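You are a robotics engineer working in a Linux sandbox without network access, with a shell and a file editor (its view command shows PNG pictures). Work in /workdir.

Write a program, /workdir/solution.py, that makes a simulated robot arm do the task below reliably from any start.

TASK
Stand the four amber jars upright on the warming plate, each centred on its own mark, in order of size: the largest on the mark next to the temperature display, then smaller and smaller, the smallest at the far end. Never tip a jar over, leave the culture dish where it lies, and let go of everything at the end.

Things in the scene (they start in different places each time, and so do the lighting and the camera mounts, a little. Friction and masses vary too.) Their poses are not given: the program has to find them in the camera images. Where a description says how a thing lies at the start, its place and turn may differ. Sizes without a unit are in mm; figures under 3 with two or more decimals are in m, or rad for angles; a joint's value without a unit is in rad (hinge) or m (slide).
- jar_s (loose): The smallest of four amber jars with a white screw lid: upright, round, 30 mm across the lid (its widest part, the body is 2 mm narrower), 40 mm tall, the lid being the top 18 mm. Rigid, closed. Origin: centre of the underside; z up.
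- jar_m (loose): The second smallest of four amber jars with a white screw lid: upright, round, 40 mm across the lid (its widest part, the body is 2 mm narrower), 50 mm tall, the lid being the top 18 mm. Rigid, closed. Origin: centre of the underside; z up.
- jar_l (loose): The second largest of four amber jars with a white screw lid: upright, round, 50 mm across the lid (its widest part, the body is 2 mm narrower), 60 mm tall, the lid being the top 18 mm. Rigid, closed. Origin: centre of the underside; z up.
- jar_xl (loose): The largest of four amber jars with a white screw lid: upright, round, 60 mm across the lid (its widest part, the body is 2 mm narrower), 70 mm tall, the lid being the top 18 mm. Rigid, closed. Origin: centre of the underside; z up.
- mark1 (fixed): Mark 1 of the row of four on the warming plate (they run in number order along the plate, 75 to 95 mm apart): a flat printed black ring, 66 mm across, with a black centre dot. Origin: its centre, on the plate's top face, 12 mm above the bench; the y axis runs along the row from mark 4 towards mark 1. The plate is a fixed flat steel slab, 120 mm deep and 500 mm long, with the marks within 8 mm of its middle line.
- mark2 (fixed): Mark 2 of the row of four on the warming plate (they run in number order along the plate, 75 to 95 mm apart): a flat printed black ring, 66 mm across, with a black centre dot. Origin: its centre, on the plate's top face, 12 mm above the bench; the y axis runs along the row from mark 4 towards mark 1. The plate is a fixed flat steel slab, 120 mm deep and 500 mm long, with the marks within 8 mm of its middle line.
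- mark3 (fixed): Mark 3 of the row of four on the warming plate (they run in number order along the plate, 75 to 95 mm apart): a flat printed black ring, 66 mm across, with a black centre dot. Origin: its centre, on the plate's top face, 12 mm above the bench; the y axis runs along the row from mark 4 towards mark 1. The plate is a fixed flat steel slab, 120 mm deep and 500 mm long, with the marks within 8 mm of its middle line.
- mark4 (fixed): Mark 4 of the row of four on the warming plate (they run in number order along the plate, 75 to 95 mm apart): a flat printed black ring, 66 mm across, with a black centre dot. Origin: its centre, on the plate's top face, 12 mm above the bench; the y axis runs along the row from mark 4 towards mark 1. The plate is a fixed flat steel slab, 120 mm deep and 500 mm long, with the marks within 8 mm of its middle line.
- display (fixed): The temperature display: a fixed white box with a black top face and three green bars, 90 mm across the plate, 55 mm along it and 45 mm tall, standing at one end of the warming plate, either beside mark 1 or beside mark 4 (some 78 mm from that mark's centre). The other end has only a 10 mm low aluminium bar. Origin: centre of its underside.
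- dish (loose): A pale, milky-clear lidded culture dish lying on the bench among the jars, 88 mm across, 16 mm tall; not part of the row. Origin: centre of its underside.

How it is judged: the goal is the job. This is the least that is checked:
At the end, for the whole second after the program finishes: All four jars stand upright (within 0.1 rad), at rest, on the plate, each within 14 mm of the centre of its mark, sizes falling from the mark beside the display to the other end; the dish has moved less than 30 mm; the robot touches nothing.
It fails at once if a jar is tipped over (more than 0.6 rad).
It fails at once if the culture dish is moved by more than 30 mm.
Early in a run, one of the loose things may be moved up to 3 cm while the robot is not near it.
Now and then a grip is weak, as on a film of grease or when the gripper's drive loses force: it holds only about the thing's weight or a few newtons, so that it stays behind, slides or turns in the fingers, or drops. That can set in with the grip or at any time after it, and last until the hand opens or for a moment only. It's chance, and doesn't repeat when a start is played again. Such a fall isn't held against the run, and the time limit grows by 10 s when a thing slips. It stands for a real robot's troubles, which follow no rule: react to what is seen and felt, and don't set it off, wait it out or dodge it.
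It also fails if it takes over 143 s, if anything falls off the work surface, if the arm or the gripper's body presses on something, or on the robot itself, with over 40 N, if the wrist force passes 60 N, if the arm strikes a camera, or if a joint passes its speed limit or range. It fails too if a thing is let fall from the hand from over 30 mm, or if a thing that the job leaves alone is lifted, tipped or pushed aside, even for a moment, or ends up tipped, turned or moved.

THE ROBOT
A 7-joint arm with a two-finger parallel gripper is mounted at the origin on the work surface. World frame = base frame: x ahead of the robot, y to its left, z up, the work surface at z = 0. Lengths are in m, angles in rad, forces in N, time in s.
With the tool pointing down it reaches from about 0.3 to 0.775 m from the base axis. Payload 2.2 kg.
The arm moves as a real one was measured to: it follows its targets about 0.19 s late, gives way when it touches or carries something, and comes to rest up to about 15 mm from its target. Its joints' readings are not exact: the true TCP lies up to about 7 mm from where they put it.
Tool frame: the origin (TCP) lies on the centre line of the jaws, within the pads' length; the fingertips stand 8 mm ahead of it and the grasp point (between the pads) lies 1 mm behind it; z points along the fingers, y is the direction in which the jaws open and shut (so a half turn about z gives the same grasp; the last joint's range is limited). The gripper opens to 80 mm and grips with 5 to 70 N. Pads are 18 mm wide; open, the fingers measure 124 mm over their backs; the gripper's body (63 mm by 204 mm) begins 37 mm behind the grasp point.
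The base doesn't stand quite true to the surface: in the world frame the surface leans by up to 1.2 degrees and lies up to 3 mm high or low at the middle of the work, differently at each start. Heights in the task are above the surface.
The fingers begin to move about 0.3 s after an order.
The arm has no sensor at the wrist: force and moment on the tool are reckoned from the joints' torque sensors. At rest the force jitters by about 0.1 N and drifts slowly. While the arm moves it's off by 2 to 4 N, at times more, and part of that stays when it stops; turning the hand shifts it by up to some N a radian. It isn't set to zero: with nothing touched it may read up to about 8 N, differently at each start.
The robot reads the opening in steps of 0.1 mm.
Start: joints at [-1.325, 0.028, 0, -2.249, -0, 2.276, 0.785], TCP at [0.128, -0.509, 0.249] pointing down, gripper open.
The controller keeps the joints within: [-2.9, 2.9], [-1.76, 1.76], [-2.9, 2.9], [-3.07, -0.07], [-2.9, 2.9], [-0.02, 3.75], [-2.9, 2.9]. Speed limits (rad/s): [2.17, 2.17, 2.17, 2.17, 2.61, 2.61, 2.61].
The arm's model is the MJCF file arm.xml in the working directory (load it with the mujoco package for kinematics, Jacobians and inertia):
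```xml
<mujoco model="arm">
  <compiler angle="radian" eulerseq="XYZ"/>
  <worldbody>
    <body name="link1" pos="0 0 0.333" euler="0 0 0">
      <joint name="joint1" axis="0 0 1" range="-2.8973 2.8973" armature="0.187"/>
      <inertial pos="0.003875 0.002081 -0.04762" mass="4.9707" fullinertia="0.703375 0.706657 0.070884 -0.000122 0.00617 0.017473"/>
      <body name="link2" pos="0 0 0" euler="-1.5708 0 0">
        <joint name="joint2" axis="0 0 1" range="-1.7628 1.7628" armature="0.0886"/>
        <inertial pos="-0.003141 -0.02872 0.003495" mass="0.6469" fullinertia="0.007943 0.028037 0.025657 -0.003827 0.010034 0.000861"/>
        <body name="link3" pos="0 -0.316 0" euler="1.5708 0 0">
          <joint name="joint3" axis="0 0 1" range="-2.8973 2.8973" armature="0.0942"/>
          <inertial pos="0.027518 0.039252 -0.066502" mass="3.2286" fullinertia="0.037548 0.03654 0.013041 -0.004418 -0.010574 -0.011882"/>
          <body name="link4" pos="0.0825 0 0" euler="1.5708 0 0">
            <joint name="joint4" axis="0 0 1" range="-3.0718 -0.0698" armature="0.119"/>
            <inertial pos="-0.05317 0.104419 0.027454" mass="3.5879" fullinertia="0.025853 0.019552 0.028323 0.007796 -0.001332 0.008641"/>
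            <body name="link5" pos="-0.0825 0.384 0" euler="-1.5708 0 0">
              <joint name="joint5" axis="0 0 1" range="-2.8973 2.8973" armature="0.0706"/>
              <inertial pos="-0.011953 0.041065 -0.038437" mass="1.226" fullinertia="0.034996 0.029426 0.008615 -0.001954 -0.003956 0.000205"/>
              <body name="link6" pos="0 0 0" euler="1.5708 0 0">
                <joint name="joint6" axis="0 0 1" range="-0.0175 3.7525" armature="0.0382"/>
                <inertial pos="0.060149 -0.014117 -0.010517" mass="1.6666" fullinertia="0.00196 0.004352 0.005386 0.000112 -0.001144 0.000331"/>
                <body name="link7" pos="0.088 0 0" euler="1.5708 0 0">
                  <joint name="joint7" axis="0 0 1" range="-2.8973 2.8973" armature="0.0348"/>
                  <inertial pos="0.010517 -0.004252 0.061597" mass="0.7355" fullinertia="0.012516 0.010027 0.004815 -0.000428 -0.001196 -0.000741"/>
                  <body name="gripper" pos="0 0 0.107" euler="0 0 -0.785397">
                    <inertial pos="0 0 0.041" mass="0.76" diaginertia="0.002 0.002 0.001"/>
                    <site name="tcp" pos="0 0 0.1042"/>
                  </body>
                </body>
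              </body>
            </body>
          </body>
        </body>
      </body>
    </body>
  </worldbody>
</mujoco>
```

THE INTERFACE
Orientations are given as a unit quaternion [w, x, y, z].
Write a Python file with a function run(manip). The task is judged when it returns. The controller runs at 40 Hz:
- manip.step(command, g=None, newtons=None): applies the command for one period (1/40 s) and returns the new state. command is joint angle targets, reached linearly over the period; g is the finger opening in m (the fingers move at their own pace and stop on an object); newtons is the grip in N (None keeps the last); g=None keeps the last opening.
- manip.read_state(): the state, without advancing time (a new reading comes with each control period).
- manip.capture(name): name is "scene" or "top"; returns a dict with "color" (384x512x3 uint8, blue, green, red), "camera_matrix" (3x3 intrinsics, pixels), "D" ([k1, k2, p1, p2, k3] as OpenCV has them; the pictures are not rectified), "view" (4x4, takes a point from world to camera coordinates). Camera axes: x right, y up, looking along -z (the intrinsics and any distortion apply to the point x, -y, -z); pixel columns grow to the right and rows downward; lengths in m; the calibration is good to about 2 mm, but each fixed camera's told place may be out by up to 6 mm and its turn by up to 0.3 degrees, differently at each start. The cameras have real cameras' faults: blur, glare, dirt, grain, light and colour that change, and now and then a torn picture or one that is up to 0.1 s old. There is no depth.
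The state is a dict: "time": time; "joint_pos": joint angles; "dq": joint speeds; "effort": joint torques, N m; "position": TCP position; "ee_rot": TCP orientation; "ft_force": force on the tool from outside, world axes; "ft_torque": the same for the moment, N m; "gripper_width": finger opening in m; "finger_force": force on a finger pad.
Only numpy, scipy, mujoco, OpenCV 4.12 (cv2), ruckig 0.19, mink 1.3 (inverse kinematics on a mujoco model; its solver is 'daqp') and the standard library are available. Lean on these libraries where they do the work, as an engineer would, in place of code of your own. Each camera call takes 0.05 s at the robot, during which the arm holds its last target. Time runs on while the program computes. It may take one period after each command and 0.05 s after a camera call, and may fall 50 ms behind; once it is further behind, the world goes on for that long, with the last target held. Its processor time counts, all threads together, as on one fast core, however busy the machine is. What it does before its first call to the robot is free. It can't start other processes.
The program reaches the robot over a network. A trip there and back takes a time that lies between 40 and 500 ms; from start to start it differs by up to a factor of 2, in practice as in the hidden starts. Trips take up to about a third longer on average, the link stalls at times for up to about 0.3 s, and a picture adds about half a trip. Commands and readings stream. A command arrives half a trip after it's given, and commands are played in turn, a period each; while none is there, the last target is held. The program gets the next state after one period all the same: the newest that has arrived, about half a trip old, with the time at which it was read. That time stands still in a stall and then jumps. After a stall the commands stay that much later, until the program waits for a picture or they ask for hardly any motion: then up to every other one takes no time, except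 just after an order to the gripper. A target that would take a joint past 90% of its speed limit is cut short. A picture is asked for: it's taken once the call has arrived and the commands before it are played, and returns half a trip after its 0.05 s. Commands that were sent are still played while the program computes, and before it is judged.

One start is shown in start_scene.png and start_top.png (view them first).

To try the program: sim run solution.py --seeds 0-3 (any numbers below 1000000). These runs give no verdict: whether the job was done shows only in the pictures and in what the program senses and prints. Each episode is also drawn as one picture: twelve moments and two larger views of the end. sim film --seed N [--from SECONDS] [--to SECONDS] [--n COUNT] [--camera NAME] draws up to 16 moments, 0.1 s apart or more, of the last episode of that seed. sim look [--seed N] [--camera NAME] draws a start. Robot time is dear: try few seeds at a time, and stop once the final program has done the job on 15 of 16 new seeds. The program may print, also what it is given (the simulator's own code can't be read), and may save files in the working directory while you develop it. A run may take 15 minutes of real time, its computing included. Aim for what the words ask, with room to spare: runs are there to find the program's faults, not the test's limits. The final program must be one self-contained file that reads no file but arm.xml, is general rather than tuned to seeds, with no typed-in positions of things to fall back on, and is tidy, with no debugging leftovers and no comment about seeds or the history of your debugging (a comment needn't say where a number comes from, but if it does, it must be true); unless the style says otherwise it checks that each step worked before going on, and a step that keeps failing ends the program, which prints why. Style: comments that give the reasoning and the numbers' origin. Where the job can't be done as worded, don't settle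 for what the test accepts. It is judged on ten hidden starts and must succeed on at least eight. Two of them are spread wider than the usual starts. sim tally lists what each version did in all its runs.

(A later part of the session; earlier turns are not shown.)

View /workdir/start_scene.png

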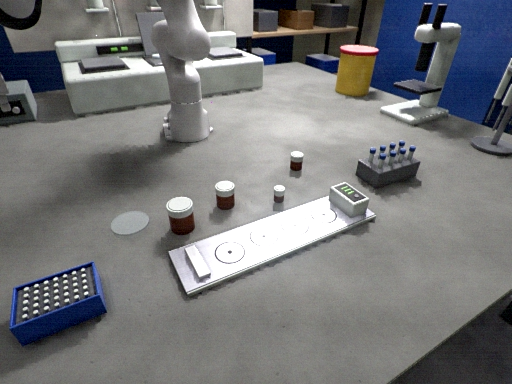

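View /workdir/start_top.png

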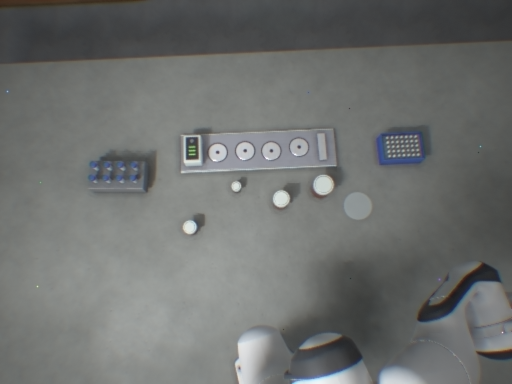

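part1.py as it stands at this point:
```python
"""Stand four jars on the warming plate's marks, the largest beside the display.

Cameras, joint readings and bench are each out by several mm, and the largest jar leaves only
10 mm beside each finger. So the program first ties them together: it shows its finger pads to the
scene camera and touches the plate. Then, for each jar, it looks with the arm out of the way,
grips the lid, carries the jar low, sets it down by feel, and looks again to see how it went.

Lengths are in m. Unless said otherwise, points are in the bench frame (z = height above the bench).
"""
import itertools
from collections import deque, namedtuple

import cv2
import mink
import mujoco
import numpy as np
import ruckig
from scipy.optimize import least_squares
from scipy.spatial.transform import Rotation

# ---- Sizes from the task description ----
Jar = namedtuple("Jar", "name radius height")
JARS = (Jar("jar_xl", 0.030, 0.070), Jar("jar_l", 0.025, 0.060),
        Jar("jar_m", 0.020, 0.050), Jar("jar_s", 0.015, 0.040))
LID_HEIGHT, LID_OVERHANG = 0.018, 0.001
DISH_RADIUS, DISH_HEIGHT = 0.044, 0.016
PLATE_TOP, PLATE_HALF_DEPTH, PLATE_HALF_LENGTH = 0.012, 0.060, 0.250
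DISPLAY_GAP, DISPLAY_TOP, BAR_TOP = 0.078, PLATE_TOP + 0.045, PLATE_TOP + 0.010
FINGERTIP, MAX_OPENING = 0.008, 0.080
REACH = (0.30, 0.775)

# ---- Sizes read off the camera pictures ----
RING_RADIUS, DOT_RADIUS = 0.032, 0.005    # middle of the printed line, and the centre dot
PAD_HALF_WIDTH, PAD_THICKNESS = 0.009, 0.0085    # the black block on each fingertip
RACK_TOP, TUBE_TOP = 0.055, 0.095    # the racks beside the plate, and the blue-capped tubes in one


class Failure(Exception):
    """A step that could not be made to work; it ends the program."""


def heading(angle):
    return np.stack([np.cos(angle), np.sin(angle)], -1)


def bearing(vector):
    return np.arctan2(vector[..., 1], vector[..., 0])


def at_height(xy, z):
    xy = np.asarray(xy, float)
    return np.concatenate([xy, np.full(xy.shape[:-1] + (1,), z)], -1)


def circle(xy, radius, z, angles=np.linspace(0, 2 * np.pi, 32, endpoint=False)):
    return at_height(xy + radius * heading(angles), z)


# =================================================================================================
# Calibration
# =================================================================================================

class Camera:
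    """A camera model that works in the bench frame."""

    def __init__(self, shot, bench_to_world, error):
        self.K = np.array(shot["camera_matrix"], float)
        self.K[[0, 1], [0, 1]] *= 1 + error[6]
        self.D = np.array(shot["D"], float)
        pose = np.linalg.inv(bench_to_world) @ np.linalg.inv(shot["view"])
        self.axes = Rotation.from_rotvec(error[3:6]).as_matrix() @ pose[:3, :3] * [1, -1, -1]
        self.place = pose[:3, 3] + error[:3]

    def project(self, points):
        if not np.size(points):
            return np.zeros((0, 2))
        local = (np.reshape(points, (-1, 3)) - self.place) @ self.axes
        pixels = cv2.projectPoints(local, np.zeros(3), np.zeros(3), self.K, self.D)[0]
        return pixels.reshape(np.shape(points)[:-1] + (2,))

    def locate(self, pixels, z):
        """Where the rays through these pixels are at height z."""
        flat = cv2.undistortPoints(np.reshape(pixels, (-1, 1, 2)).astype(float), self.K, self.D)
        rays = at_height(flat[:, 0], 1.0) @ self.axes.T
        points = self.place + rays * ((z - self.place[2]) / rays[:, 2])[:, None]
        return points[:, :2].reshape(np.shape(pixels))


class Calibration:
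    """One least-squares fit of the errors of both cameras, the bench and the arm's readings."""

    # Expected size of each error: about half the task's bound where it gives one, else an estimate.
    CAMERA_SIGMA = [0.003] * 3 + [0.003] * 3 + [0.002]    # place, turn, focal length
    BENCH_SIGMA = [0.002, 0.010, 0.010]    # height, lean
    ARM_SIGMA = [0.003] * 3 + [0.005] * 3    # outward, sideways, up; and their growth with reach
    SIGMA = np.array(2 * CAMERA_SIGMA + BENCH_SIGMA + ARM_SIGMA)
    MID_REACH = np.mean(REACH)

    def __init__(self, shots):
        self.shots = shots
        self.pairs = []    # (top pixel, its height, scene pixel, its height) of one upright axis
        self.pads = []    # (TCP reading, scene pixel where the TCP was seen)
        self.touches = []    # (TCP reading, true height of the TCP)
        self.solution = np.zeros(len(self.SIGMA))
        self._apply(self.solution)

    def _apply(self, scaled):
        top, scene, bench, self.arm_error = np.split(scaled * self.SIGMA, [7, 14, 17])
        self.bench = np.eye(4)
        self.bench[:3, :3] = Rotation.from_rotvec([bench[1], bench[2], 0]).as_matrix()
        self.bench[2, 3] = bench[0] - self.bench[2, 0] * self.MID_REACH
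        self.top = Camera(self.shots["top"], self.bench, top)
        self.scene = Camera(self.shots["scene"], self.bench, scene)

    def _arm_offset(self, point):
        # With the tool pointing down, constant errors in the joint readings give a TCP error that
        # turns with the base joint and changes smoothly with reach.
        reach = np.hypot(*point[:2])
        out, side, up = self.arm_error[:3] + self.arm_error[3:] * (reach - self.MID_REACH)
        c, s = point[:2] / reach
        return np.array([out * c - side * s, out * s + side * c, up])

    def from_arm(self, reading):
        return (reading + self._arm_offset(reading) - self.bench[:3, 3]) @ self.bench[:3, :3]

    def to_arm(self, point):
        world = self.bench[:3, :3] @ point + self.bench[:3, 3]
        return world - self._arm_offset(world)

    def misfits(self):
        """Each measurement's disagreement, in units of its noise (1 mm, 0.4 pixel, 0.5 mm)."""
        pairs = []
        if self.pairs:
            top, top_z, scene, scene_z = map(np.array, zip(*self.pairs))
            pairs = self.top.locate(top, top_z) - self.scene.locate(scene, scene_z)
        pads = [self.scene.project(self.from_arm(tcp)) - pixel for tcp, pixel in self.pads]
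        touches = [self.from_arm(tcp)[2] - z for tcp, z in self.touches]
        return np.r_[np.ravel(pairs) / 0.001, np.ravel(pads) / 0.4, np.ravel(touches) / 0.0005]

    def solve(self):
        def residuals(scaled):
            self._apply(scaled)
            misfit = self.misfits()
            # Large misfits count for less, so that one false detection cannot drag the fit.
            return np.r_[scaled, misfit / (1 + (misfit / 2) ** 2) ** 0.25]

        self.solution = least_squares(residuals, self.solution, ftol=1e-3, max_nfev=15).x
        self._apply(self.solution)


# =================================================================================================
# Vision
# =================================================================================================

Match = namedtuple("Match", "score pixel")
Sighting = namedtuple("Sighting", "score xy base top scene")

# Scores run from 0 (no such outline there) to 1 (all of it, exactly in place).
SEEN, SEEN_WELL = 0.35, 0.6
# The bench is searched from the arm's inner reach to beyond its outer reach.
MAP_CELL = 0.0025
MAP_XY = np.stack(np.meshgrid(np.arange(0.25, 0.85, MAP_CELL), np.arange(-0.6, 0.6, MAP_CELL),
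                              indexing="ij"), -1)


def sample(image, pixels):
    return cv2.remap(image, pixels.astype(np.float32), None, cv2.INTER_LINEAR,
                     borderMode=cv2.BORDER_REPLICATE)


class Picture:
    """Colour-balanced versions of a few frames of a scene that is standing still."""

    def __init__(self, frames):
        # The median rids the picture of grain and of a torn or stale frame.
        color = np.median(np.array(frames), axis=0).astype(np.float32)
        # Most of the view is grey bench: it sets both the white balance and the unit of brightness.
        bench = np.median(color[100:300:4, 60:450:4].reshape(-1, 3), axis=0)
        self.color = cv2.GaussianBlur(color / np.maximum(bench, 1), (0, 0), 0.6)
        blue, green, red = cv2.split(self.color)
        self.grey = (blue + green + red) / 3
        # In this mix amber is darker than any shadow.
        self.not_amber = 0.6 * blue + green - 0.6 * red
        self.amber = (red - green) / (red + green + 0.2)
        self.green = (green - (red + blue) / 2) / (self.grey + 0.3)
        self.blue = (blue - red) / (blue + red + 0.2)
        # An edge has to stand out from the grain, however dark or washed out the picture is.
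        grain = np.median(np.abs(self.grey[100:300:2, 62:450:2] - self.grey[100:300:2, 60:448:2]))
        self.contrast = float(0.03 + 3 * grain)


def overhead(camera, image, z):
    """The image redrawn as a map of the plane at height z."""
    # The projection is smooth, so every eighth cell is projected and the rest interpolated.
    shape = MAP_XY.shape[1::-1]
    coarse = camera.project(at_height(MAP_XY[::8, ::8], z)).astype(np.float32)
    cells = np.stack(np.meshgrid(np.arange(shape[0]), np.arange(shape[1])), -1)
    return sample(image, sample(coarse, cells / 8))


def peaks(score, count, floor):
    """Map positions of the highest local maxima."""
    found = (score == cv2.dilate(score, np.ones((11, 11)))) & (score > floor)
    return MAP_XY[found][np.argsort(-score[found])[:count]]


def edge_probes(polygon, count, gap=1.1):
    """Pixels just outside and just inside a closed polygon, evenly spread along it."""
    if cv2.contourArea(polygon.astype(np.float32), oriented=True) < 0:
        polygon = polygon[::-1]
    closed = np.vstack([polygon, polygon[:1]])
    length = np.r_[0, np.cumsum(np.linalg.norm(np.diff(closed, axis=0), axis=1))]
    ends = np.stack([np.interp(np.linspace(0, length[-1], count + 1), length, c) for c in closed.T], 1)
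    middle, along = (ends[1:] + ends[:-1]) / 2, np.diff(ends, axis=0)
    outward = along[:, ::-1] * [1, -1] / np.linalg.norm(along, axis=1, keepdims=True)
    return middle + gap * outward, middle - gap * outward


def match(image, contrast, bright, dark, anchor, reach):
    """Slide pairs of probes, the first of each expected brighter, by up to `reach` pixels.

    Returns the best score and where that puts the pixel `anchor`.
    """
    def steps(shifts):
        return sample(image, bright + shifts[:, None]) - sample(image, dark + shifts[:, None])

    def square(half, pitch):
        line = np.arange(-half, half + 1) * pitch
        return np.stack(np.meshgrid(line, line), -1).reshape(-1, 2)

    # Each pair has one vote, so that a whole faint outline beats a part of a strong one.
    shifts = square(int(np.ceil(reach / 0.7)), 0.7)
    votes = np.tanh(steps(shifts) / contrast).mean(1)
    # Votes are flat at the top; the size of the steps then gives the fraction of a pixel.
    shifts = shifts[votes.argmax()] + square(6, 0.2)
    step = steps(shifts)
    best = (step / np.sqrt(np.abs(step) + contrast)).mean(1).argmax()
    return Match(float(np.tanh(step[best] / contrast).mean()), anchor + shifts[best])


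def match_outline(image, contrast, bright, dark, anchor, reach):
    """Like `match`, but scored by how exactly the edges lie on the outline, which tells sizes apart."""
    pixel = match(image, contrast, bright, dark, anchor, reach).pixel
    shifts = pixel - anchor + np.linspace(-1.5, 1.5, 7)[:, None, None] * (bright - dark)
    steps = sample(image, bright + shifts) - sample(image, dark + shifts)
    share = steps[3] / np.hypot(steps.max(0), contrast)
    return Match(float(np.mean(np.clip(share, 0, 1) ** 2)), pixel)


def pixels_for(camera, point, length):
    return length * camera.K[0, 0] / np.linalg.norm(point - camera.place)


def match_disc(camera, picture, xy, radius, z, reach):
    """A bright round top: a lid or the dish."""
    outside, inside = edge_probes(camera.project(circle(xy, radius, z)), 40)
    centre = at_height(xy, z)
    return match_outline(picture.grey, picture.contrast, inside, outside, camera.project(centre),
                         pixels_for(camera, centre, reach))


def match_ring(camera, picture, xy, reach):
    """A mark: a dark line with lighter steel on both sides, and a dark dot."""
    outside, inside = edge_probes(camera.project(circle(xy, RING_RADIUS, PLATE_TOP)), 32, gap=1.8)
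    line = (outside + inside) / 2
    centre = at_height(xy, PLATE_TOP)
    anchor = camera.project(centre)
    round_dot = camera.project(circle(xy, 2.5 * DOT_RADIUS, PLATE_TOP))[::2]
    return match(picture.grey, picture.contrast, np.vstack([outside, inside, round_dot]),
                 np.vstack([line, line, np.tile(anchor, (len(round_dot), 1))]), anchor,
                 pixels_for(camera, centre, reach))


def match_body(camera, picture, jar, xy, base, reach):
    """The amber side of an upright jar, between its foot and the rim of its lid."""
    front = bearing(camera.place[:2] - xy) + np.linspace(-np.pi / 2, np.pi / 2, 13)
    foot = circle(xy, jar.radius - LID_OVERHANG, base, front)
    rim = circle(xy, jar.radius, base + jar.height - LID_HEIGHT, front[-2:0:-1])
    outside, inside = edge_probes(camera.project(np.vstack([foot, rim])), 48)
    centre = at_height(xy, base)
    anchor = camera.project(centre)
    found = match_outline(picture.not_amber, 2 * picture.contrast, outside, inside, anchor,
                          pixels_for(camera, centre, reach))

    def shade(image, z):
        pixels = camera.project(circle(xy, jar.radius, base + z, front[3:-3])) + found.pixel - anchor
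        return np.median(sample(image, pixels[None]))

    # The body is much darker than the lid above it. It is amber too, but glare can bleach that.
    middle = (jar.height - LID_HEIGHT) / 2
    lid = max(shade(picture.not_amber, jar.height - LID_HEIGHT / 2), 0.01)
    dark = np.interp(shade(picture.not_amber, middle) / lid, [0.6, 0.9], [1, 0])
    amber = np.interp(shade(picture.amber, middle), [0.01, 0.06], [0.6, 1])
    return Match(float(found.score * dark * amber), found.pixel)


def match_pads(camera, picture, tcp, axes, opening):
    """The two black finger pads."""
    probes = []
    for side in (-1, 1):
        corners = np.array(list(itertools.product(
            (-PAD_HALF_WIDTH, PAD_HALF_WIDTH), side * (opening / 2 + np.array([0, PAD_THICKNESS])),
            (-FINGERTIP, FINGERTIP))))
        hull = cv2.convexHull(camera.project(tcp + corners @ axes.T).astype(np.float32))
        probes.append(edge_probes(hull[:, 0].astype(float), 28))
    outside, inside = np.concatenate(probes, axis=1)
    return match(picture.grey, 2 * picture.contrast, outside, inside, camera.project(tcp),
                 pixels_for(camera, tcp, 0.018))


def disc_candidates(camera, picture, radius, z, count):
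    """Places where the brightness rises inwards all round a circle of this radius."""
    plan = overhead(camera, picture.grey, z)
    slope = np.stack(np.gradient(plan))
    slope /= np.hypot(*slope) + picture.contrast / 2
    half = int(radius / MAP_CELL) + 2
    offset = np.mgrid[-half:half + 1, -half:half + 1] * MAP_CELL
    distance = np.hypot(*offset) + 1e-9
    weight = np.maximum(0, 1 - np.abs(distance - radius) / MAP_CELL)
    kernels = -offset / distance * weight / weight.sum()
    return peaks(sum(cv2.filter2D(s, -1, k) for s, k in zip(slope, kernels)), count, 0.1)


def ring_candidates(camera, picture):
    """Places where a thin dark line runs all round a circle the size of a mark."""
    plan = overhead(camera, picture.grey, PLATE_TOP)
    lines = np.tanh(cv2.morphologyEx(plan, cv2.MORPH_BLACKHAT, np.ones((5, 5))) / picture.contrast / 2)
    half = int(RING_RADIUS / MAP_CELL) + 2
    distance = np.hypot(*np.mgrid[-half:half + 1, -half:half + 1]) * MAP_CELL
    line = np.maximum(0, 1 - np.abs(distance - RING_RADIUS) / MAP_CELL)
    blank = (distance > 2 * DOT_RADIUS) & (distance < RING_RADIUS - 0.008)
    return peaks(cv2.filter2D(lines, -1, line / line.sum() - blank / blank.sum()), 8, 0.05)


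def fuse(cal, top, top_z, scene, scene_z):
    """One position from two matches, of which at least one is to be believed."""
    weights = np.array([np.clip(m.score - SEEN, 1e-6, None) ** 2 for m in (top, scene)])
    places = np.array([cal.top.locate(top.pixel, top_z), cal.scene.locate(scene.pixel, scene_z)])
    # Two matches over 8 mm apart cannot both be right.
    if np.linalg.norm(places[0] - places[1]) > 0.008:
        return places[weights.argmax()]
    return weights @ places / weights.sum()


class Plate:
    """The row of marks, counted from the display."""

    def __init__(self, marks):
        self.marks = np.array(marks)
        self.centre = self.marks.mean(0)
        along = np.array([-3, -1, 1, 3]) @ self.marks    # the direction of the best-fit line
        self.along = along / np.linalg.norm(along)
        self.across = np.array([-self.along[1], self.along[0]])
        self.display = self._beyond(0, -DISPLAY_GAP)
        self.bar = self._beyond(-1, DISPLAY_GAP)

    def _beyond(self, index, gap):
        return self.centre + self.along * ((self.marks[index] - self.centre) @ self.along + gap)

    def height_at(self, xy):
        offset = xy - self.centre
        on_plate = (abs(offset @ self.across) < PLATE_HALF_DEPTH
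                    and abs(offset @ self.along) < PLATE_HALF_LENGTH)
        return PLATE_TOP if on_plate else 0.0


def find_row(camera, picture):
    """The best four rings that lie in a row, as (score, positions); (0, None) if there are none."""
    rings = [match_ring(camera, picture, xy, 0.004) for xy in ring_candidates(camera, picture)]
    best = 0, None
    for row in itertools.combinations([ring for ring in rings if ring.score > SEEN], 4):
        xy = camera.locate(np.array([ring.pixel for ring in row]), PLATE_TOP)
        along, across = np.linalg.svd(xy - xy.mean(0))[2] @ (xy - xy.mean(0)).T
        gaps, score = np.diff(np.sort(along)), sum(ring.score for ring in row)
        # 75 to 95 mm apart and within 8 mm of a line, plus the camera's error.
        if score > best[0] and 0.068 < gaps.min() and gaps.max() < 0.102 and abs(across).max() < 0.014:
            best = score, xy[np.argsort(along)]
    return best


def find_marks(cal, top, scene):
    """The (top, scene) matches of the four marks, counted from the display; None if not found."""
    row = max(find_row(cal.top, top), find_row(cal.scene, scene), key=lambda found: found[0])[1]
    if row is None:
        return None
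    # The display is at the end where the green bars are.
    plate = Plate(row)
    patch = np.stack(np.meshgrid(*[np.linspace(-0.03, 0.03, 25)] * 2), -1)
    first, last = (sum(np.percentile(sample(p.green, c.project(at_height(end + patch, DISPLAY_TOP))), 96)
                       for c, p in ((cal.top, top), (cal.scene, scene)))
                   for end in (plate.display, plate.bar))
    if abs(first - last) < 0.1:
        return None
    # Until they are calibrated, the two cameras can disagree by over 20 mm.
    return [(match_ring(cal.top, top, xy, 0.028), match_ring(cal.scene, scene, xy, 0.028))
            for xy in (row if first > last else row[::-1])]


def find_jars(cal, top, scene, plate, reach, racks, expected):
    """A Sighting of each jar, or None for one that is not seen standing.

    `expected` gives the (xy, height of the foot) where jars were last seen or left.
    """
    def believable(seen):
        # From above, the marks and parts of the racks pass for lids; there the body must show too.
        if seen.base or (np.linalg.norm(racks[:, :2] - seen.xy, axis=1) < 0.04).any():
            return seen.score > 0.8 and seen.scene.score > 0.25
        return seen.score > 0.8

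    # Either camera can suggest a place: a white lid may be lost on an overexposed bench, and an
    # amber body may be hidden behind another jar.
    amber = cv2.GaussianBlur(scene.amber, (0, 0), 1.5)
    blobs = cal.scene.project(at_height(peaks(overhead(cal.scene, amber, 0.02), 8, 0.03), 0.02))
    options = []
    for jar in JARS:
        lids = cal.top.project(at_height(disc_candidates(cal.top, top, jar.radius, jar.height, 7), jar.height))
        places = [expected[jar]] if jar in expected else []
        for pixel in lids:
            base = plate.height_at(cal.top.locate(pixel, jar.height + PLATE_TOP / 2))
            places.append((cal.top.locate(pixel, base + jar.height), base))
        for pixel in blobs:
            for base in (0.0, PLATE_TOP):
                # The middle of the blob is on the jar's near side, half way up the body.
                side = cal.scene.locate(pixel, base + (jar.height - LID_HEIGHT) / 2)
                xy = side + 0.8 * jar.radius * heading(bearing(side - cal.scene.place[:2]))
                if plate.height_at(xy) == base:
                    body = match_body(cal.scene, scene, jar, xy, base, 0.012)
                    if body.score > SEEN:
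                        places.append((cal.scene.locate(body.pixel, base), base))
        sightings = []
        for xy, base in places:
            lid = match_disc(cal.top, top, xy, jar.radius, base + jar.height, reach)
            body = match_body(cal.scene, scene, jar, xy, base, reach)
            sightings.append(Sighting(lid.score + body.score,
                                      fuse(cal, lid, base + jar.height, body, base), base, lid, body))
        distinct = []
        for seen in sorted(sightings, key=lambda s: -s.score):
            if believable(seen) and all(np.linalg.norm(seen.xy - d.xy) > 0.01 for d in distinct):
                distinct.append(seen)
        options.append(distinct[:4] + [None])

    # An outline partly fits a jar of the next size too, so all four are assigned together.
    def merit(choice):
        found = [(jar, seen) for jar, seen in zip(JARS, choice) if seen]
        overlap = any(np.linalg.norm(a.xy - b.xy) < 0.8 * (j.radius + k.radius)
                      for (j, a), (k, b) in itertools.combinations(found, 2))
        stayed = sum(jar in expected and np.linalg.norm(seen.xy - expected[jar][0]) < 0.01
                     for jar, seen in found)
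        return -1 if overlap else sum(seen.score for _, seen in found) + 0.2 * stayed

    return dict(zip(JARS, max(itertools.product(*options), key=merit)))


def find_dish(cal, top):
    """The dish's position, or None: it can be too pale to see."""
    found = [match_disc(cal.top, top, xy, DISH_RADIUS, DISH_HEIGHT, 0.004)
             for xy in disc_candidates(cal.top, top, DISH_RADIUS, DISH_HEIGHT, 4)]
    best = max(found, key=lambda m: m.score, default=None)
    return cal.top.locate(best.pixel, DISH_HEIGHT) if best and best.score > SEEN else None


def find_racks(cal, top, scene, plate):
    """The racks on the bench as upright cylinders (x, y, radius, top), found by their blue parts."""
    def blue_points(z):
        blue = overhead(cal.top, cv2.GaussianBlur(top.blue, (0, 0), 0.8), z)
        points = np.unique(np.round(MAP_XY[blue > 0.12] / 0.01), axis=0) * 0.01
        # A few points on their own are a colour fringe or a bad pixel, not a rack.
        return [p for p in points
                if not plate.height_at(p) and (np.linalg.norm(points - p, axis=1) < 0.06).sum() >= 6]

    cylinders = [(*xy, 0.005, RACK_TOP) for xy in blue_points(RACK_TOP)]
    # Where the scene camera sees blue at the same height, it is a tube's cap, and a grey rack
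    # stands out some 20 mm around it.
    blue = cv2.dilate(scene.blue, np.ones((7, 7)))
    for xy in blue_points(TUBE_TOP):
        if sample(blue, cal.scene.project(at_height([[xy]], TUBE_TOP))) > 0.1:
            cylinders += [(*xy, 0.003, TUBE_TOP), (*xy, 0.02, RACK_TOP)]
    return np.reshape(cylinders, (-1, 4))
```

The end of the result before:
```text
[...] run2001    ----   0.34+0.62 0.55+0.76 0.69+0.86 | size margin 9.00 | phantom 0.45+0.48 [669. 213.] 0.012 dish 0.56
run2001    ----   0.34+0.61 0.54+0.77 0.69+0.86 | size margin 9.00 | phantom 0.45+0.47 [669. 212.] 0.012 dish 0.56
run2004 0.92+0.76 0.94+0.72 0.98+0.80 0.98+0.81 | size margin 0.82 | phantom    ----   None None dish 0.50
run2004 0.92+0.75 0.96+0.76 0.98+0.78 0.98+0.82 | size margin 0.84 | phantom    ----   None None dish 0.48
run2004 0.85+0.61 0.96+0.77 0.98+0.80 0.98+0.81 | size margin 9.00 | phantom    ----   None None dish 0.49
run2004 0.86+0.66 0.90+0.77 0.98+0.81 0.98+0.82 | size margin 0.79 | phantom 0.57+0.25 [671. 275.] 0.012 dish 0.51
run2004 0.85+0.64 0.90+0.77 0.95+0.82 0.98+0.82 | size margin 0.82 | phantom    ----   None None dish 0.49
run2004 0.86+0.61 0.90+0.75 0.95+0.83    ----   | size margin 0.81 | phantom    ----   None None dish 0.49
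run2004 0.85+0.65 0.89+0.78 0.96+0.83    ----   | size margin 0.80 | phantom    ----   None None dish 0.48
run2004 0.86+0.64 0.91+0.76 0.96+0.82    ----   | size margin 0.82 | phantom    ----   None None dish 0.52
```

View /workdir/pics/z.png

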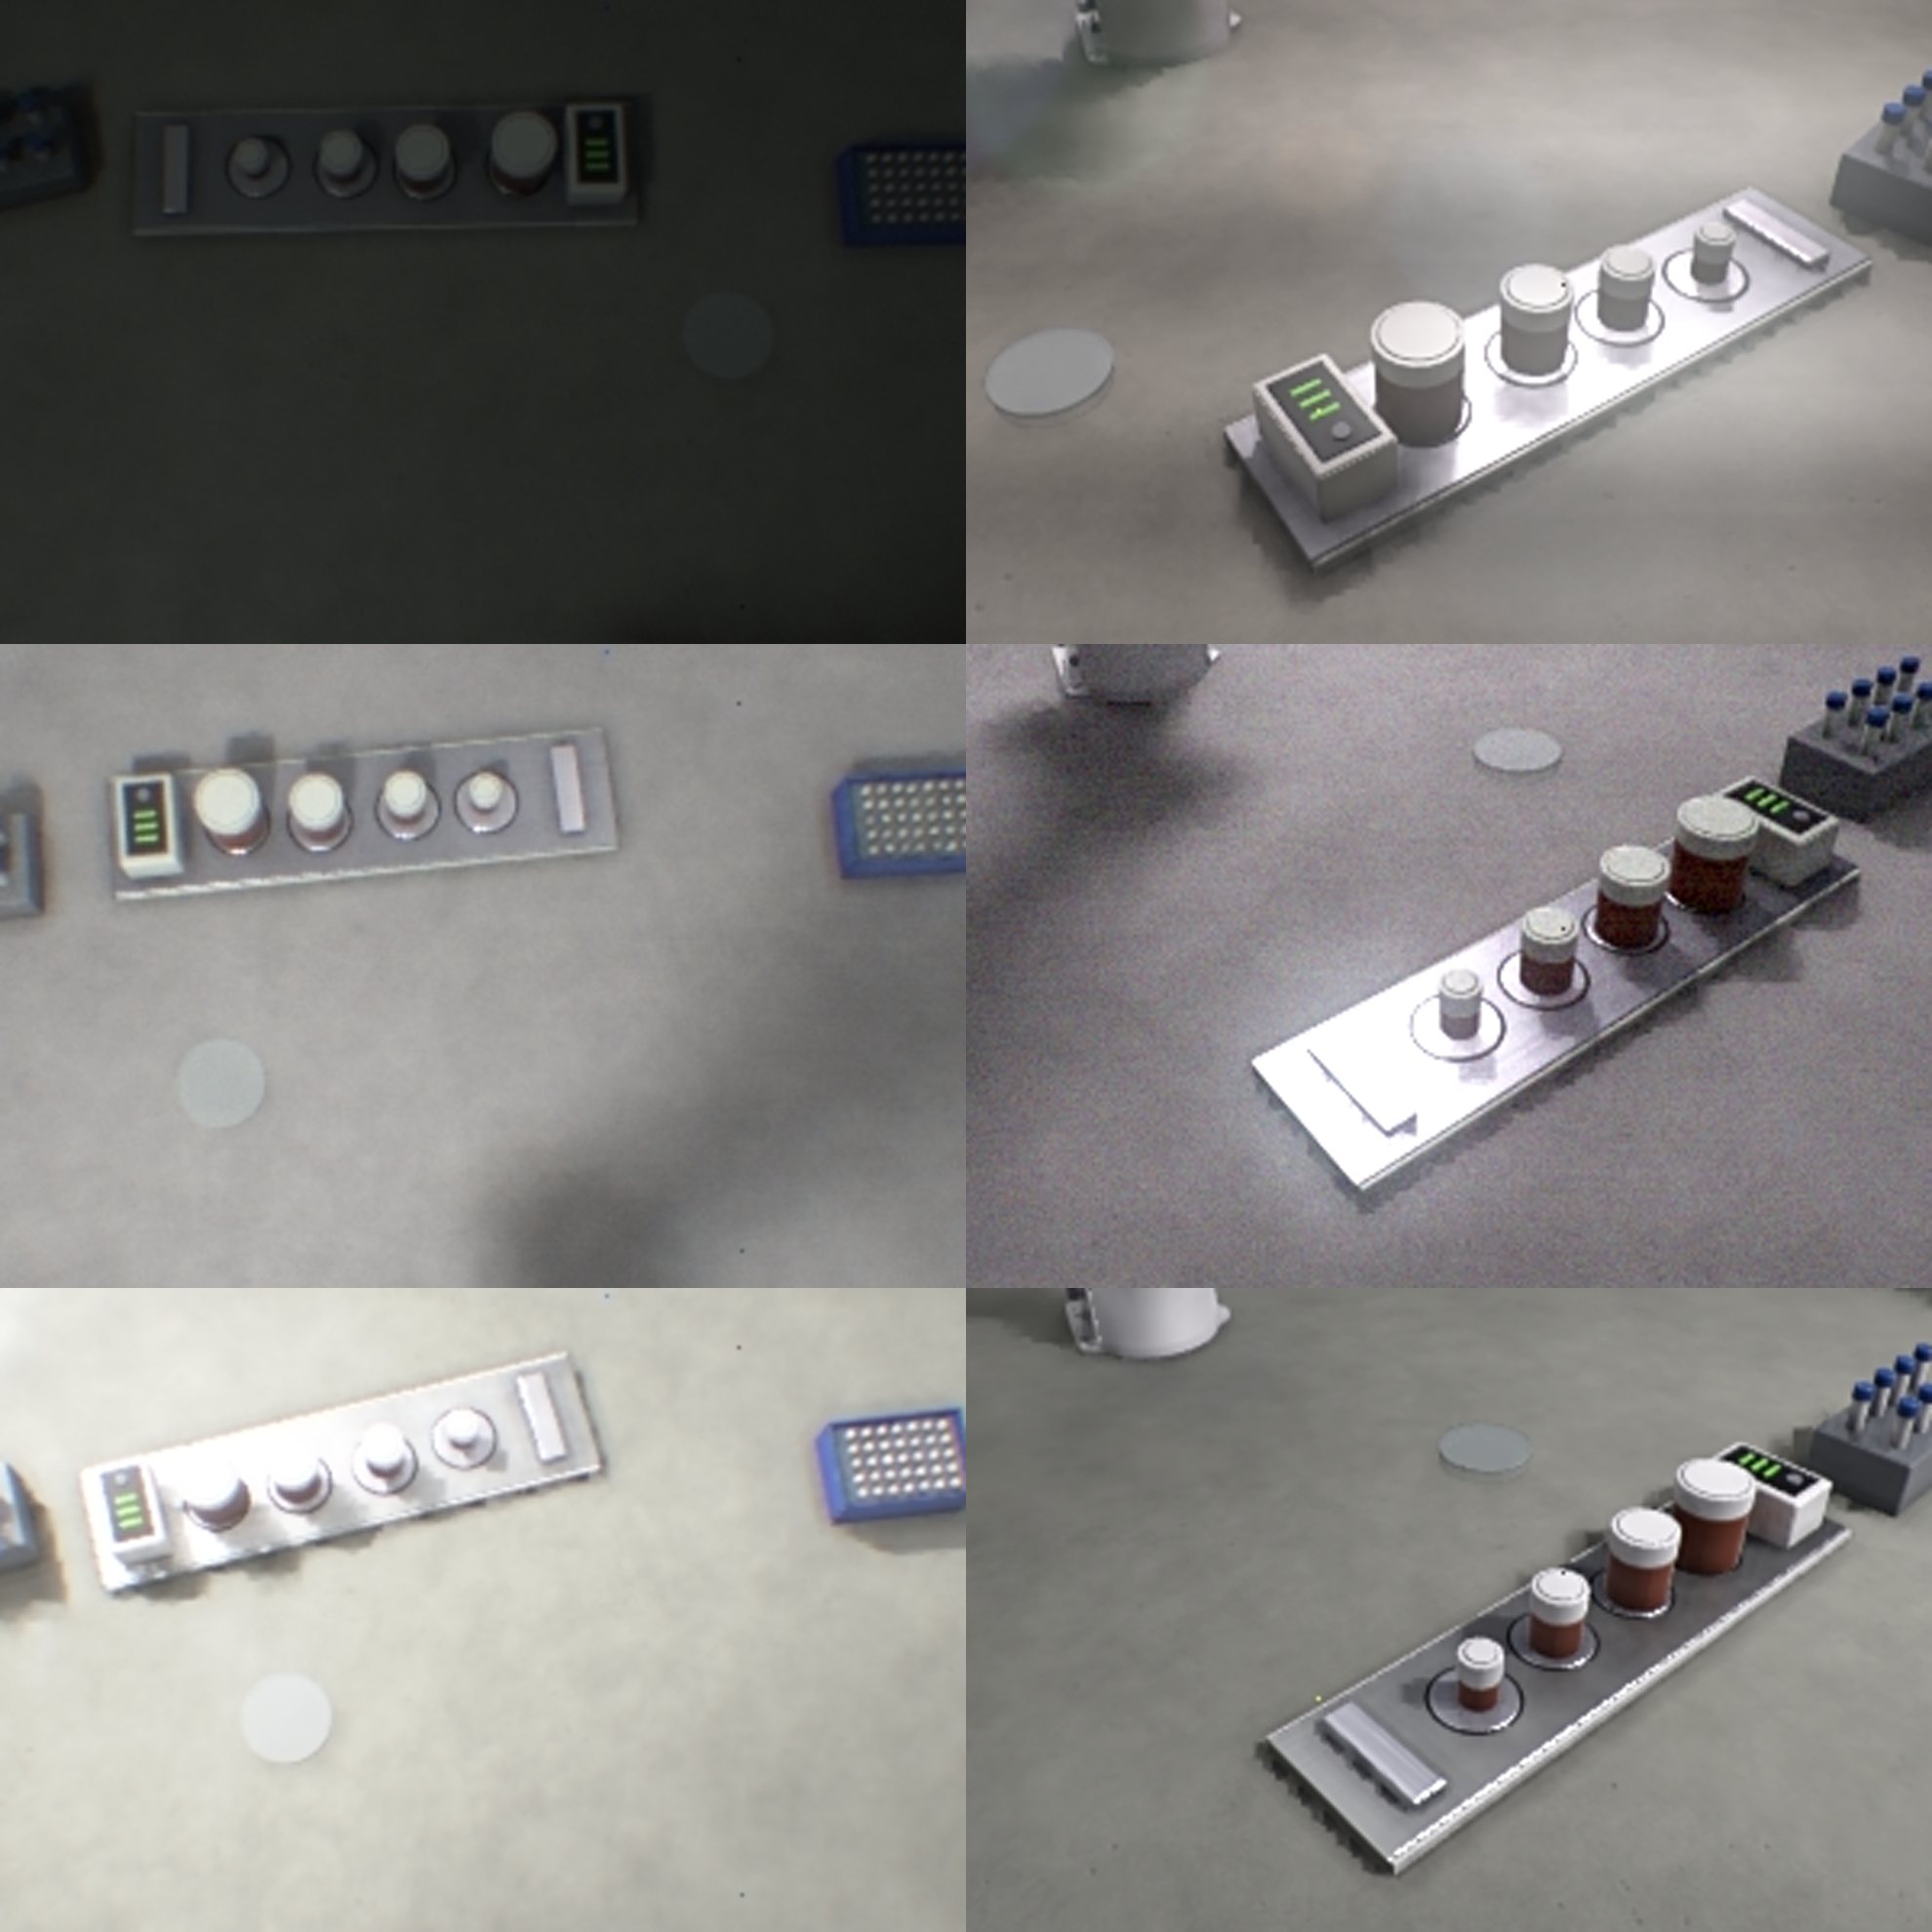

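```bash
cd /workdir; cp part1.py part1_old.py; python - <<'E'
s=open('part1.py').read()
a=s.index('def match(image'); b=s.index('def pixels_for')
s=s[:a]+'''def steps(image, bright, dark, shifts, either_way):
    """The step in brightness across each pair of probes, for each shift of them all."""
    step = sample(image, bright + shifts) - sample(image, dark + shifts)
    return np.where(either_way, np.abs(step), step)


def match(image, contrast, bright, dark, anchor, reach, either_way=False):
    """Slide pairs of probes by up to `reach` pixels to where the first of each is the brighter.

    Pairs marked `either_way` only have to differ. Returns the score and the shifted pixel `anchor`.
    """
    def square(half, pitch):
        line = np.arange(-half, half + 1) * pitch
        return np.stack(np.meshgrid(line, line), -1).reshape(-1, 1, 2)

    # Each pair has one vote, so that a whole faint outline beats a part of a strong one.
    shifts = square(int(np.ceil(reach / 0.7)), 0.7)
    votes = np.tanh(steps(image, bright, dark, shifts, either_way) / contrast).mean(1)
    # Votes are flat at the top; the size of the steps then gives the fraction of a pixel.
    shifts = shifts[votes.argmax()] + square(8, 0.2)
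    step = steps(image, bright, dark, shifts, either_way)
    best = (step / np.sqrt(np.abs(step) + contrast)).mean(1).argmax()
    return Match(float(np.tanh(step[best] / contrast).mean()), anchor + shifts[best, 0])


def match_outline(image, contrast, bright, dark, anchor, reach, either_way=False):
    """Like `match`, but scored by how exactly the edges lie on the outline, which tells sizes apart."""
    pixel = match(image, contrast, bright, dark, anchor, reach, either_way).pixel
    shifts = pixel - anchor + np.linspace(-1.5, 1.5, 7)[:, None, None] * (bright - dark)
    step = steps(image, bright, dark, shifts, either_way)
    share = step[3] / np.hypot(step.max(0), contrast)
    return Match(float(np.mean(np.clip(share, 0, 1) ** 2)), pixel)


'''+s[b:]
a=s.index('def match_disc'); b=s.index('def match_ring')
s=s[:a]+'''def match_disc(camera, picture, xy, radius, z, reach):
    """A bright, plain, round top: a lid or the dish."""
    outside, inside = edge_probes(camera.project(circle(xy, radius, z)), 40)
    centre = at_height(xy, z)
    anchor = camera.project(centre)
    found = match_outline(picture.grey, picture.contrast, inside, outside, anchor,
                          pixels_for(camera, centre, reach))
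    # An empty mark is a bright disc too, but it has a dark dot in the middle.
    middle, around = (sample(picture.grey, (found.pixel + share * (inside - anchor))[None])
                      for share in (0.15, 0.7))
    plain = np.interp(middle.mean() / max(np.median(around), 0.01), [0.85, 0.93], [0, 1])
    return Match(float(found.score * plain), found.pixel)


'''+s[b:]
a=s.index('def match_body'); b=s.index('    def shade(')
s=s[:a]+'''def match_body(camera, picture, jar, xy, base, reach):
    """An upright jar from the side: its dark body, and its lid against whatever is behind."""
    front = bearing(camera.place[:2] - xy) + np.linspace(-np.pi / 2, np.pi / 2, 13)
    foot = circle(xy, jar.radius - LID_OVERHANG, base, front)
    rim = circle(xy, jar.radius, base + jar.height - LID_HEIGHT, front[::-1])
    crown = circle(xy, jar.radius, base + jar.height, front + np.pi)
    outside, inside = edge_probes(camera.project(np.vstack([foot, rim[1:-1]])), 48)
    # The lid's outline is closed along the rim, where the body's probes are already.
    behind, on_lid = edge_probes(camera.project(np.vstack([rim[::-1], crown])), 44)
    free = np.linalg.norm(on_lid[:, None] - camera.project(rim[1:-1]), axis=2).min(1) > 2.5
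    centre = at_height(xy, base)
    anchor = camera.project(centre)
    found = match_outline(picture.not_amber, 2 * picture.contrast, np.vstack([outside, on_lid[free]]),
                          np.vstack([inside, behind[free]]), anchor, pixels_for(camera, centre, reach),
                          either_way=np.arange(len(outside) + free.sum()) >= len(outside))

'''+s[b:]
s=s.replace("[0.6, 0.9], [1, 0])","[0.75, 0.98], [1, 0])").replace("[0.01, 0.06], [0.6, 1])","[0.01, 0.06], [0.75, 1])")
s=s.replace("# The body is much darker than the lid above it. It is amber too, but glare can bleach that.","# The body is darker than the lid above it, and amber, though glare can all but wipe out both.")
a=s.index('        # From above, the marks and parts'); b=s.index('    # Either camera can suggest')
s=s[:a]+'''        offset = seen.xy - plate.display
        if abs(offset @ plate.along) < 0.04 and abs(offset @ plate.across) < 0.055:
            return False
        # From above, parts of the racks pass for lids; there the jar must show from the side too.
        if (np.linalg.norm(racks[:, :2] - seen.xy, axis=1) < 0.04).any() and seen.scene.score < SEEN:
            return False
        return seen.score > 0.8

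'''+s[b:]
s=s.replace('''    def believable(seen):
''','''    def believable(seen):
        # No jar can stand where the display is.
''')
open('part1.py','w').write(s)
E
cat > ev.py <<'E'
import pickle,sys,glob,numpy as np
exec(open(sys.argv[1]).read()+open('part2.py').read())
np.set_printoptions(linewidth=220,suppress=True,precision=1)
D=[];F=[]
for f in sorted(glob.glob('data/run*.pkl')):
    if f.endswith('run100.pkl') and 0: continue
    _,P=pickle.load(open(f,'rb'))
    L=[(P[i][2],P[i+1][2]) for i in range(len(P)-1) if P[i][0]=='top']
    class FA:
        def capture(s,n): return L[0][n=='scene']
    j=Job.__new__(Job);j.arm=FA();j.jars={};j.unseen=set(JARS);j.dish=None;j.survey()
    top,scene=map(picture_of,L[-1]);c=j.cal
    D+=list(c.misfits()[8:].reshape(-1,2))
    fd=find_jars(c,top,scene,j.plate,.008,j.racks,{k:(j.mark_of(k),.012) for k in JARS})
    o=[]
    for (k,s),m in zip(fd.items(),j.plate.marks):
        if s: o.append(f"{s.top.score:.2f}{(c.top.locate(s.top.pixel,.012+k.height)-m)*1e3} {s.scene.score:.2f}{(c.scene.locate(s.scene.pixel,.012)-m)*1e3} ={np.linalg.norm(s.xy-m)*1e3:.1f}|");F.append(np.linalg.norm(s.xy-m)*1e3)
        else: o.append('NONE|')
    print(f[8:-4],*o)
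print('bench misfit mean',np.mean(D,0).round(2),'sd',np.std(D,0).round(2),len(D),'placed mean %.2f max %.1f'%(np.mean(F),np.max(F)))
E
python ev.py part1_old.py | tail -1; python ev.py part1.py
```

```bash
cd /workdir; python margins.py data/g*.pkl data/run2*.pkl data/run{3,11,105}.pkl| cut -c1-130
```

```text
bench misfit mean [-0.  -0.2] sd [2.2 1.8] 55 placed mean 1.79 max 5.5
0 0.81[-2.1 -0.3] 0.56[ 1.1 -1.9] =1.7| 0.82[-0.3  1.1] 0.77[0.3 1.3] =1.2| 0.80[-1.9  0.4] 0.77[ 0.6 -1.2] =0.8| 0.82[-1.   3.2] 0.79[0.8 1. ] =2.2|
1 0.90[-2.9 -0.9] 0.72[ 2.7 -2. ] =1.7| 0.90[-1.3 -1.2] 0.82[ 0.7 -0.3] =0.9| 0.94[-1.3  3. ] 0.63[0.9 2.8] =3.1| 0.89[-0.7 -2.2] 0.43[ 1.2 -2.7] =2.3|
100 0.91[-1.9  0. ] 0.69[ 2.8 -0.8] =0.7| 0.94[-0.7 -0.6] 0.74[1.1 0.4] =0.3| 0.94[-1.6 -0.5] 0.64[ 0.3 -1.5] =1.4| 0.88[0.1 4. ] 0.61[0.9 2.3] =3.7|
101 0.77[-5.3  0.1] 0.66[-1.9  0.8] =4.1| 0.67[-3.9  2.7] 0.80[-0.1  2. ] =2.6| 0.74[-4.   1.3] 0.82[0.7 0.6] =1.5| 0.73[-2.4  2. ] 0.86[0.3 1.7] =1.9|
102 0.73[-0.3 -0.1] 0.60[2.  2.3] =0.7| 0.72[0.  1.2] 0.79[1.5 0.7] =1.3| 0.94[-1.3  1.3] 0.87[ 1.  -0.3] =0.7| 0.82[0.7 2.2] 0.82[ 1.9 -0.1] =1.7|
103 0.85[-2.5  0.8] 0.71[ 1.8 -1.1] =1.0| 0.78[-2.1  1.8] 0.65[-0.4  1.8] =2.4| 0.86[-1.   0.4] 0.62[1. 1.] =0.8| 0.84[-1.  1.] 0.66[1.3 0.9] =1.1|
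104 0.97[-0.6  0.9] 0.65[2.9 2. ] =1.1| 0.95[-0.8  0.6] 0.81[1.5 0.1] =0.4| 0.96[-1.4  0.1] 0.86[1.7 0.4] =0.3| 0.81[-2.  -3.1] 0.88[-0.1 -2.1] =2.7|
105 0.26[5.8 6.8] 0.68[ 3.2 -2. ] =3.8| 0.23[3.7 3.7] 0.75[2.8 2.5] =3.8| 0.51[-1.6 -0.9] 0.85[ 2.1 -0.1] =1.8| 0.69[-1.3 -0.9] 0.86[1.3 0.5] =0.5|
106 0.96[ 0.1 -1.3] 0.73[ 3.5 -3.4] =2.1| 0.97[-0.4 -0.1] 0.82[1.4 0.1] =0.3| 0.99[-1.8  2.8] 0.77[1.6 1.9] =2.6| 0.92[-1.6  2.8] 0.85[0.1 2. ] =2.6|
107 0.83[-3.4  2.1] 0.81[3.  1.2] =1.7| 0.68[-3.8  3.3] 0.79[-0.6  3.2] =3.7| 0.73[-1.1  1.2] 0.84[ 1.7 -1.4] =0.8| 0.70[0.8 2.6] 0.74[1.8 1.1] =2.2|
11 0.52[-6.9  1.9] 0.63[-0.5  0.9] =2.5| 0.48[-5.5  3.4] 0.81[1.  0.2] =0.7| 0.46[-4.3  1.2] 0.80[1.  0.3] =0.8| 0.50[-1.4  1.8] 0.79[ 1.7 -0.2] =1.4|
12 0.91[-2.   0.8] 0.61[2.5 2.9] =1.6| 0.85[-1.6  1.1] 0.65[0.5 1.8] =1.6| 0.92[-1.9 -2.3] 0.80[ 1.1 -1.4] =2.1| 0.87[-0.1 -2.1] 0.77[ 2.5 -1.4] =2.0|
2000 0.86[-2.6 -1.7] 0.50[ 0.2 -1.2] =2.9| 0.86[-1.7  1.4] 0.21[0.1 2. ] =2.2| 0.97[-2.5  1.9] 0.18[1.  1.7] =3.1| 0.92[-1.3  2.2] 0.29[1.4 2. ] =2.5|
2001 0.37[-2.2  0.2] 0.58[4.8 1. ] =4.9| 0.34[-2.2  0.8] 0.72[2.1 1. ] =2.3| 0.56[-0.7 -1.6] 0.81[ 2.9 -1.3] =2.7| 0.69[-1.6  1.9] 0.87[1.  2.5] =2.4|
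2004 0.87[-0.8 -0.5] 0.68[2.6 1.1] =0.2| 0.92[ 0.5 -2.5] 0.78[ 2.6 -0.9] =2.3| 0.96[-0.6  0.3] 0.76[2.  0.6] =0.4| 0.93[-0.1  1.8] 0.48[2.  1.2] =1.7|
3 0.98[0.3 0.6] 0.76[1.7 2. ] =1.2| 0.92[-0.7 -0.3] 0.78[-0.7 -0.4] =0.8| 0.79[2.4 1.8] 0.84[3.6 2.1] =3.6| 0.50[  2.2 -11.6] 0.86[ 2.5 -2.1] =3.3|
6 0.85[-0.7  1.2] 0.63[3.5 0.8] =1.2| 0.85[-0.3  0.6] 0.76[1.4 0.4] =0.6| 0.94[-0.3  2.8] 0.84[2.7 1.5] =2.5| 0.82[-0.7  1.5] 0.53[-0.1  1.8] =1.7|
bench misfit mean [-0.3  0. ] sd [0.6 0.6] 55 placed mean 1.85 max 4.9
```

```text
g00 0.83+0.83 0.97+0.77 0.95+0.72 0.97+0.75 | size margin 9.00 | phantom    ----   None None dish 0.68
g01 0.94+0.85 0.96+0.00 0.99+0.86 0.99+0.68 | size margin 0.13 | phantom    ----   None None dish 0.89
g02 0.98+0.91 0.99+0.87 0.98+0.88 0.98+0.63 | size margin 0.94 | phantom    ----   None None dish 0.51
g03 0.97+0.83 0.97+0.87 0.98+0.91 0.98+0.86 | size margin 0.98 | phantom    ----   None None dish 0.58
g04 0.93+0.85 0.93+0.86 0.98+0.60 0.98+0.84 | size margin 0.63 | phantom    ----   None None dish 0.88
g05 0.99+0.87 0.95+0.84 0.99+0.83 0.99+0.82 | size margin 0.99 | phantom    ----   None None dish 0.88
g06 0.86+0.87 0.90+0.67 0.98+0.80 0.98+0.83 | size margin 0.89 | phantom    ----   None None dish 0.95
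g07 0.98+0.92 0.99+0.91 0.98+0.89 0.99+0.87 | size margin 1.04 | phantom    ----   None None dish 0.69
g08 0.94+0.90 0.97+0.84 0.99+0.86 0.99+0.84 | size margin 0.93 | phantom    ----   None None dish 0.98
g09 0.71+0.87 0.63+0.88 0.84+0.79 0.83+0.85 | size margin 0.56 | phantom    ----   None None dish 0.79
g10 0.82+0.86 0.76+0.87 0.93+0.86 0.98+0.83 | size margin 0.88 | phantom    ----   None None dish 0.87
g11 0.43+0.88 0.76+0.87 0.43+0.86 0.74+0.81 | size margin 0.48 | phantom    ----   None None dish 0.63
g12 0.94+0.84 0.82+0.89 0.96+0.86 0.97+0.87 | size margin 0.85 | phantom    ----   None None dish 0.70
g13 0.97+0.89 0.99+0.89 0.99+0.89 0.99+0.86 | size margin 1.00 | phantom    ----   None None dish 0.79
g14 0.99+0.88 0.99+0.85 0.98+0.83 0.99+0.82 | size margin 0.97 | phantom    ----   None None dish 0.48
g15 0.99+0.83 0.97+0.90 0.99+0.90 0.99+0.87 | size margin 9.00 | phantom    ----   None None dish 0.78
run2000 0.97+0.59 0.99+0.08 0.99+0.28 0.98+0.56 | size margin 9.00 | phantom    ----   None None dish 0.82
run2000 0.96+0.56 0.99+0.23 0.99+0.00 0.98+0.56 | size margin 9.00 | phantom 0.57+0.23 [683. 258.] 0.012 dish 0.81
run2000 0.85+0.37 0.99+0.27 0.99+0.36 0.98+0.54 | size margin 9.00 | phantom    ----   None None dish 0.81
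run2000 0.86+0.11 0.99+0.13 0.99+0.41 0.98+0.54 | size margin 9.00 | phantom    ----   None None dish 0.82
run2000 0.87+0.48 0.85+0.43 0.99+0.58 0.98+0.50 | size margin 9.00 | phantom    ----   None None dish 0.82
run2000 0.86+0.29 0.85+0.46 0.99+0.52 0.98+0.47 | size margin 9.00 | phantom    ----   None None dish 0.82
run2000 0.85+0.31 0.86+0.21 0.99+0.60 0.98+0.49 | size margin 9.00 | phantom    ----   None None dish 0.82
run2000 0.86+0.36 0.85+0.47 0.97+0.45 0.98+0.48 | size margin 9.00 | phantom    ----   None None dish 0.82
run2000 0.86+0.50 0.85+0.19 0.97+0.22 0.98+0.52 | size margin 9.00 | phantom    ----   None None dish 0.82
run2000 0.86+0.49 0.86+0.25 0.97+0.17 0.98+0.52 | size margin 9.00 | phantom    ----   None None dish 0.82
run2000 0.86+0.49 0.85+0.50 0.96+0.30 0.92+0.19 | size margin 9.00 | phantom    ----   None None dish 0.82
run2000 0.86+0.40 0.85+0.30 0.97+0.30 0.92+0.38 | size margin 9.00 | phantom    ----   None None dish 0.82
run2000 0.85+0.50 0.86+0.21 0.97+0.18 0.92+0.29 | size margin 9.00 | phantom    ----   None None dish 0.82
run2001 0.80+0.89 0.95+0.90 0.92+0.89 0.93+0.87 | size margin 0.87 | phantom 0.68+0.18 [591. 300.] 0.012 dish 0.57
run2001 0.79+0.89 0.96+0.90 0.92+0.88 0.94+0.87 | size margin 0.87 | phantom 0.67+0.18 [591. 300.] 0.012 dish 0.58
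run2001 0.40+0.70 0.95+0.90 0.92+0.88 0.93+0.87 | size margin 9.00 | phantom 0.64+0.20 [605. 218.] 0.012 dish 0.55
run2001 0.41+0.66 0.34+0.75 0.92+0.89 0.93+0.87 | size margin 0.22 | phantom 0.76+0.23 [616. 125.] 0.012 dish 0.55
run2001 0.22+0.65 0.33+0.73 0.54+0.83 0.94+0.87 | size margin 0.03 | phantom 0.76+0.20 [616. 125.] 0.012 dish 0.56
run2001 0.23+0.65 0.34+0.73 0.55+0.82 0.70+0.87 | size margin 0.04 | phantom 0.76+0.20 [616. 125.] 0.012 dish 0.55
run2001 0.40+0.61 0.34+0.72 0.57+0.82 0.70+0.87 | size margin 0.65 | phantom 0.78+0.16 [616. 126.] 0.012 dish 0.56
run2001 0.38+0.57 0.34+0.72 0.57+0.82 0.70+0.87 | size margin 0.17 | phantom 0.75+0.18 [616. 126.] 0.012 dish 0.55
run2001 0.37+0.58 0.34+0.73 0.55+0.82 0.69+0.87 | size margin 0.64 | phantom 0.74+0.18 [616. 126.] 0.012 dish 0.56
run2001 0.38+0.56 0.34+0.72 0.54+0.82 0.69+0.87 | size margin 0.19 | phantom 0.74+0.18 [616. 126.] 0.012 dish 0.56
run2004 0.92+0.76 0.94+0.73 0.98+0.78 0.98+0.77 | size margin 0.84 | phantom    ----   None None dish 0.50
run2004 0.91+0.76 0.96+0.75 0.98+0.77 0.98+0.78 | size margin 9.00 | phantom    ----   None None dish 0.48
run2004 0.85+0.66 0.96+0.76 0.98+0.78 0.98+0.78 | size margin 9.00 | phantom    ----   None None dish 0.49
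run2004 0.86+0.67 0.90+0.79 0.98+0.79 0.98+0.78 | size margin 0.88 | phantom    ----   None None dish 0.51
run2004 0.85+0.68 0.90+0.79 0.95+0.75 0.98+0.79 | size margin 0.86 | phantom    ----   None None dish 0.49
run2004 0.86+0.66 0.90+0.78 0.95+0.76 0.93+0.37 | size margin 9.00 | phantom    ----   None None dish 0.49
run2004 0.85+0.68 0.91+0.79 0.95+0.75 0.91+0.40 | size margin 0.89 | phantom    ----   None None dish 0.48
run2004 0.86+0.68 0.91+0.78 0.96+0.76 0.93+0.47 | size margin 0.86 | phantom    ----   None None dish 0.52
run3 0.98+0.84 0.97+0.86 0.98+0.91 0.98+0.86 | size margin 0.98 | phantom    ----   None None dish 0.57
run3 0.98+0.84 0.96+0.87 0.98+0.91 0.98+0.85 | size margin 0.98 | phantom    ----   None None dish 0.57
run3 0.96+0.78 0.95+0.87 0.98+0.91 0.98+0.85 | size margin 9.00 | phantom    ----   None None dish 0.58
run3 0.96+0.76 0.92+0.82 0.98+0.91 0.98+0.85 | size margin 9.00 | phantom 0.66+0.30 [477. -38.] 0.012 dish 0.58
run3 0.97+0.76 0.92+0.79 0.78+0.84 0.98+0.85 | size margin 0.80 | phantom 0.67+0.30 [477. -38.] 0.012 dish 0.58
run3 0.97+0.76 0.92+0.80 0.78+0.84 0.49+0.87 | size margin 0.82 | phantom 0.65+0.29 [477. -38.] 0.012 dish 0.58
run11 0.40+0.88 0.67+0.88 0.37+0.86 0.66+0.82 | size margin 0.63 | phantom    ----   None None dish 0.54
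run11 0.55+0.88 0.61+0.87 0.60+0.86 0.92+0.78 | size margin 0.57 | phantom    ----   None None dish 0.83
run11 0.47+0.67 0.60+0.88 0.44+0.86 0.87+0.81 | size margin 0.47 | phantom    ----   None None dish 0.61
run11 0.55+0.67 0.45+0.82 0.62+0.87 0.93+0.79 | size margin 0.65 | phantom    ----   None None dish 0.94
run11 0.54+0.67 0.44+0.83 0.36+0.80 0.92+0.74 | size margin 0.33 | phantom    ----   None None dish 0.94
run11 0.50+0.66 0.48+0.83 0.45+0.80 0.49+0.80 | size margin 0.38 | phantom    ----   None None dish 0.67
run105 0.96+0.82 0.96+0.90 0.94+0.84 0.95+0.85 | size margin 9.00 | phantom 0.71+0.13 [605. 214.] 0.0 dish 0.56
run105 0.96+0.83 0.96+0.91 0.94+0.86 0.95+0.86 | size margin 9.00 | phantom 0.71+0.22 [605. 214.] 0.0 dish 0.57
run105 0.23+0.67 0.96+0.91 0.94+0.86 0.95+0.86 | size margin 9.00 | phantom 0.52+0.33 [606. 125.] 0.012 dish 0.58
run105 0.26+0.69 0.21+0.76 0.91+0.86 0.96+0.86 | size margin 9.00 | phantom 0.53+0.37 [606. 126.] 0.012 dish 0.60
run105 0.26+0.68 0.23+0.76 0.51+0.84 0.96+0.85 | size margin 0.49 | phantom 0.72+0.16 [605. 214.] 0.0 dish 0.61
run105 0.26+0.68 0.23+0.75 0.50+0.86 0.70+0.86 | size margin 0.51 | phantom 0.53+0.37 [606. 126.] 0.012 dish 0.60
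```

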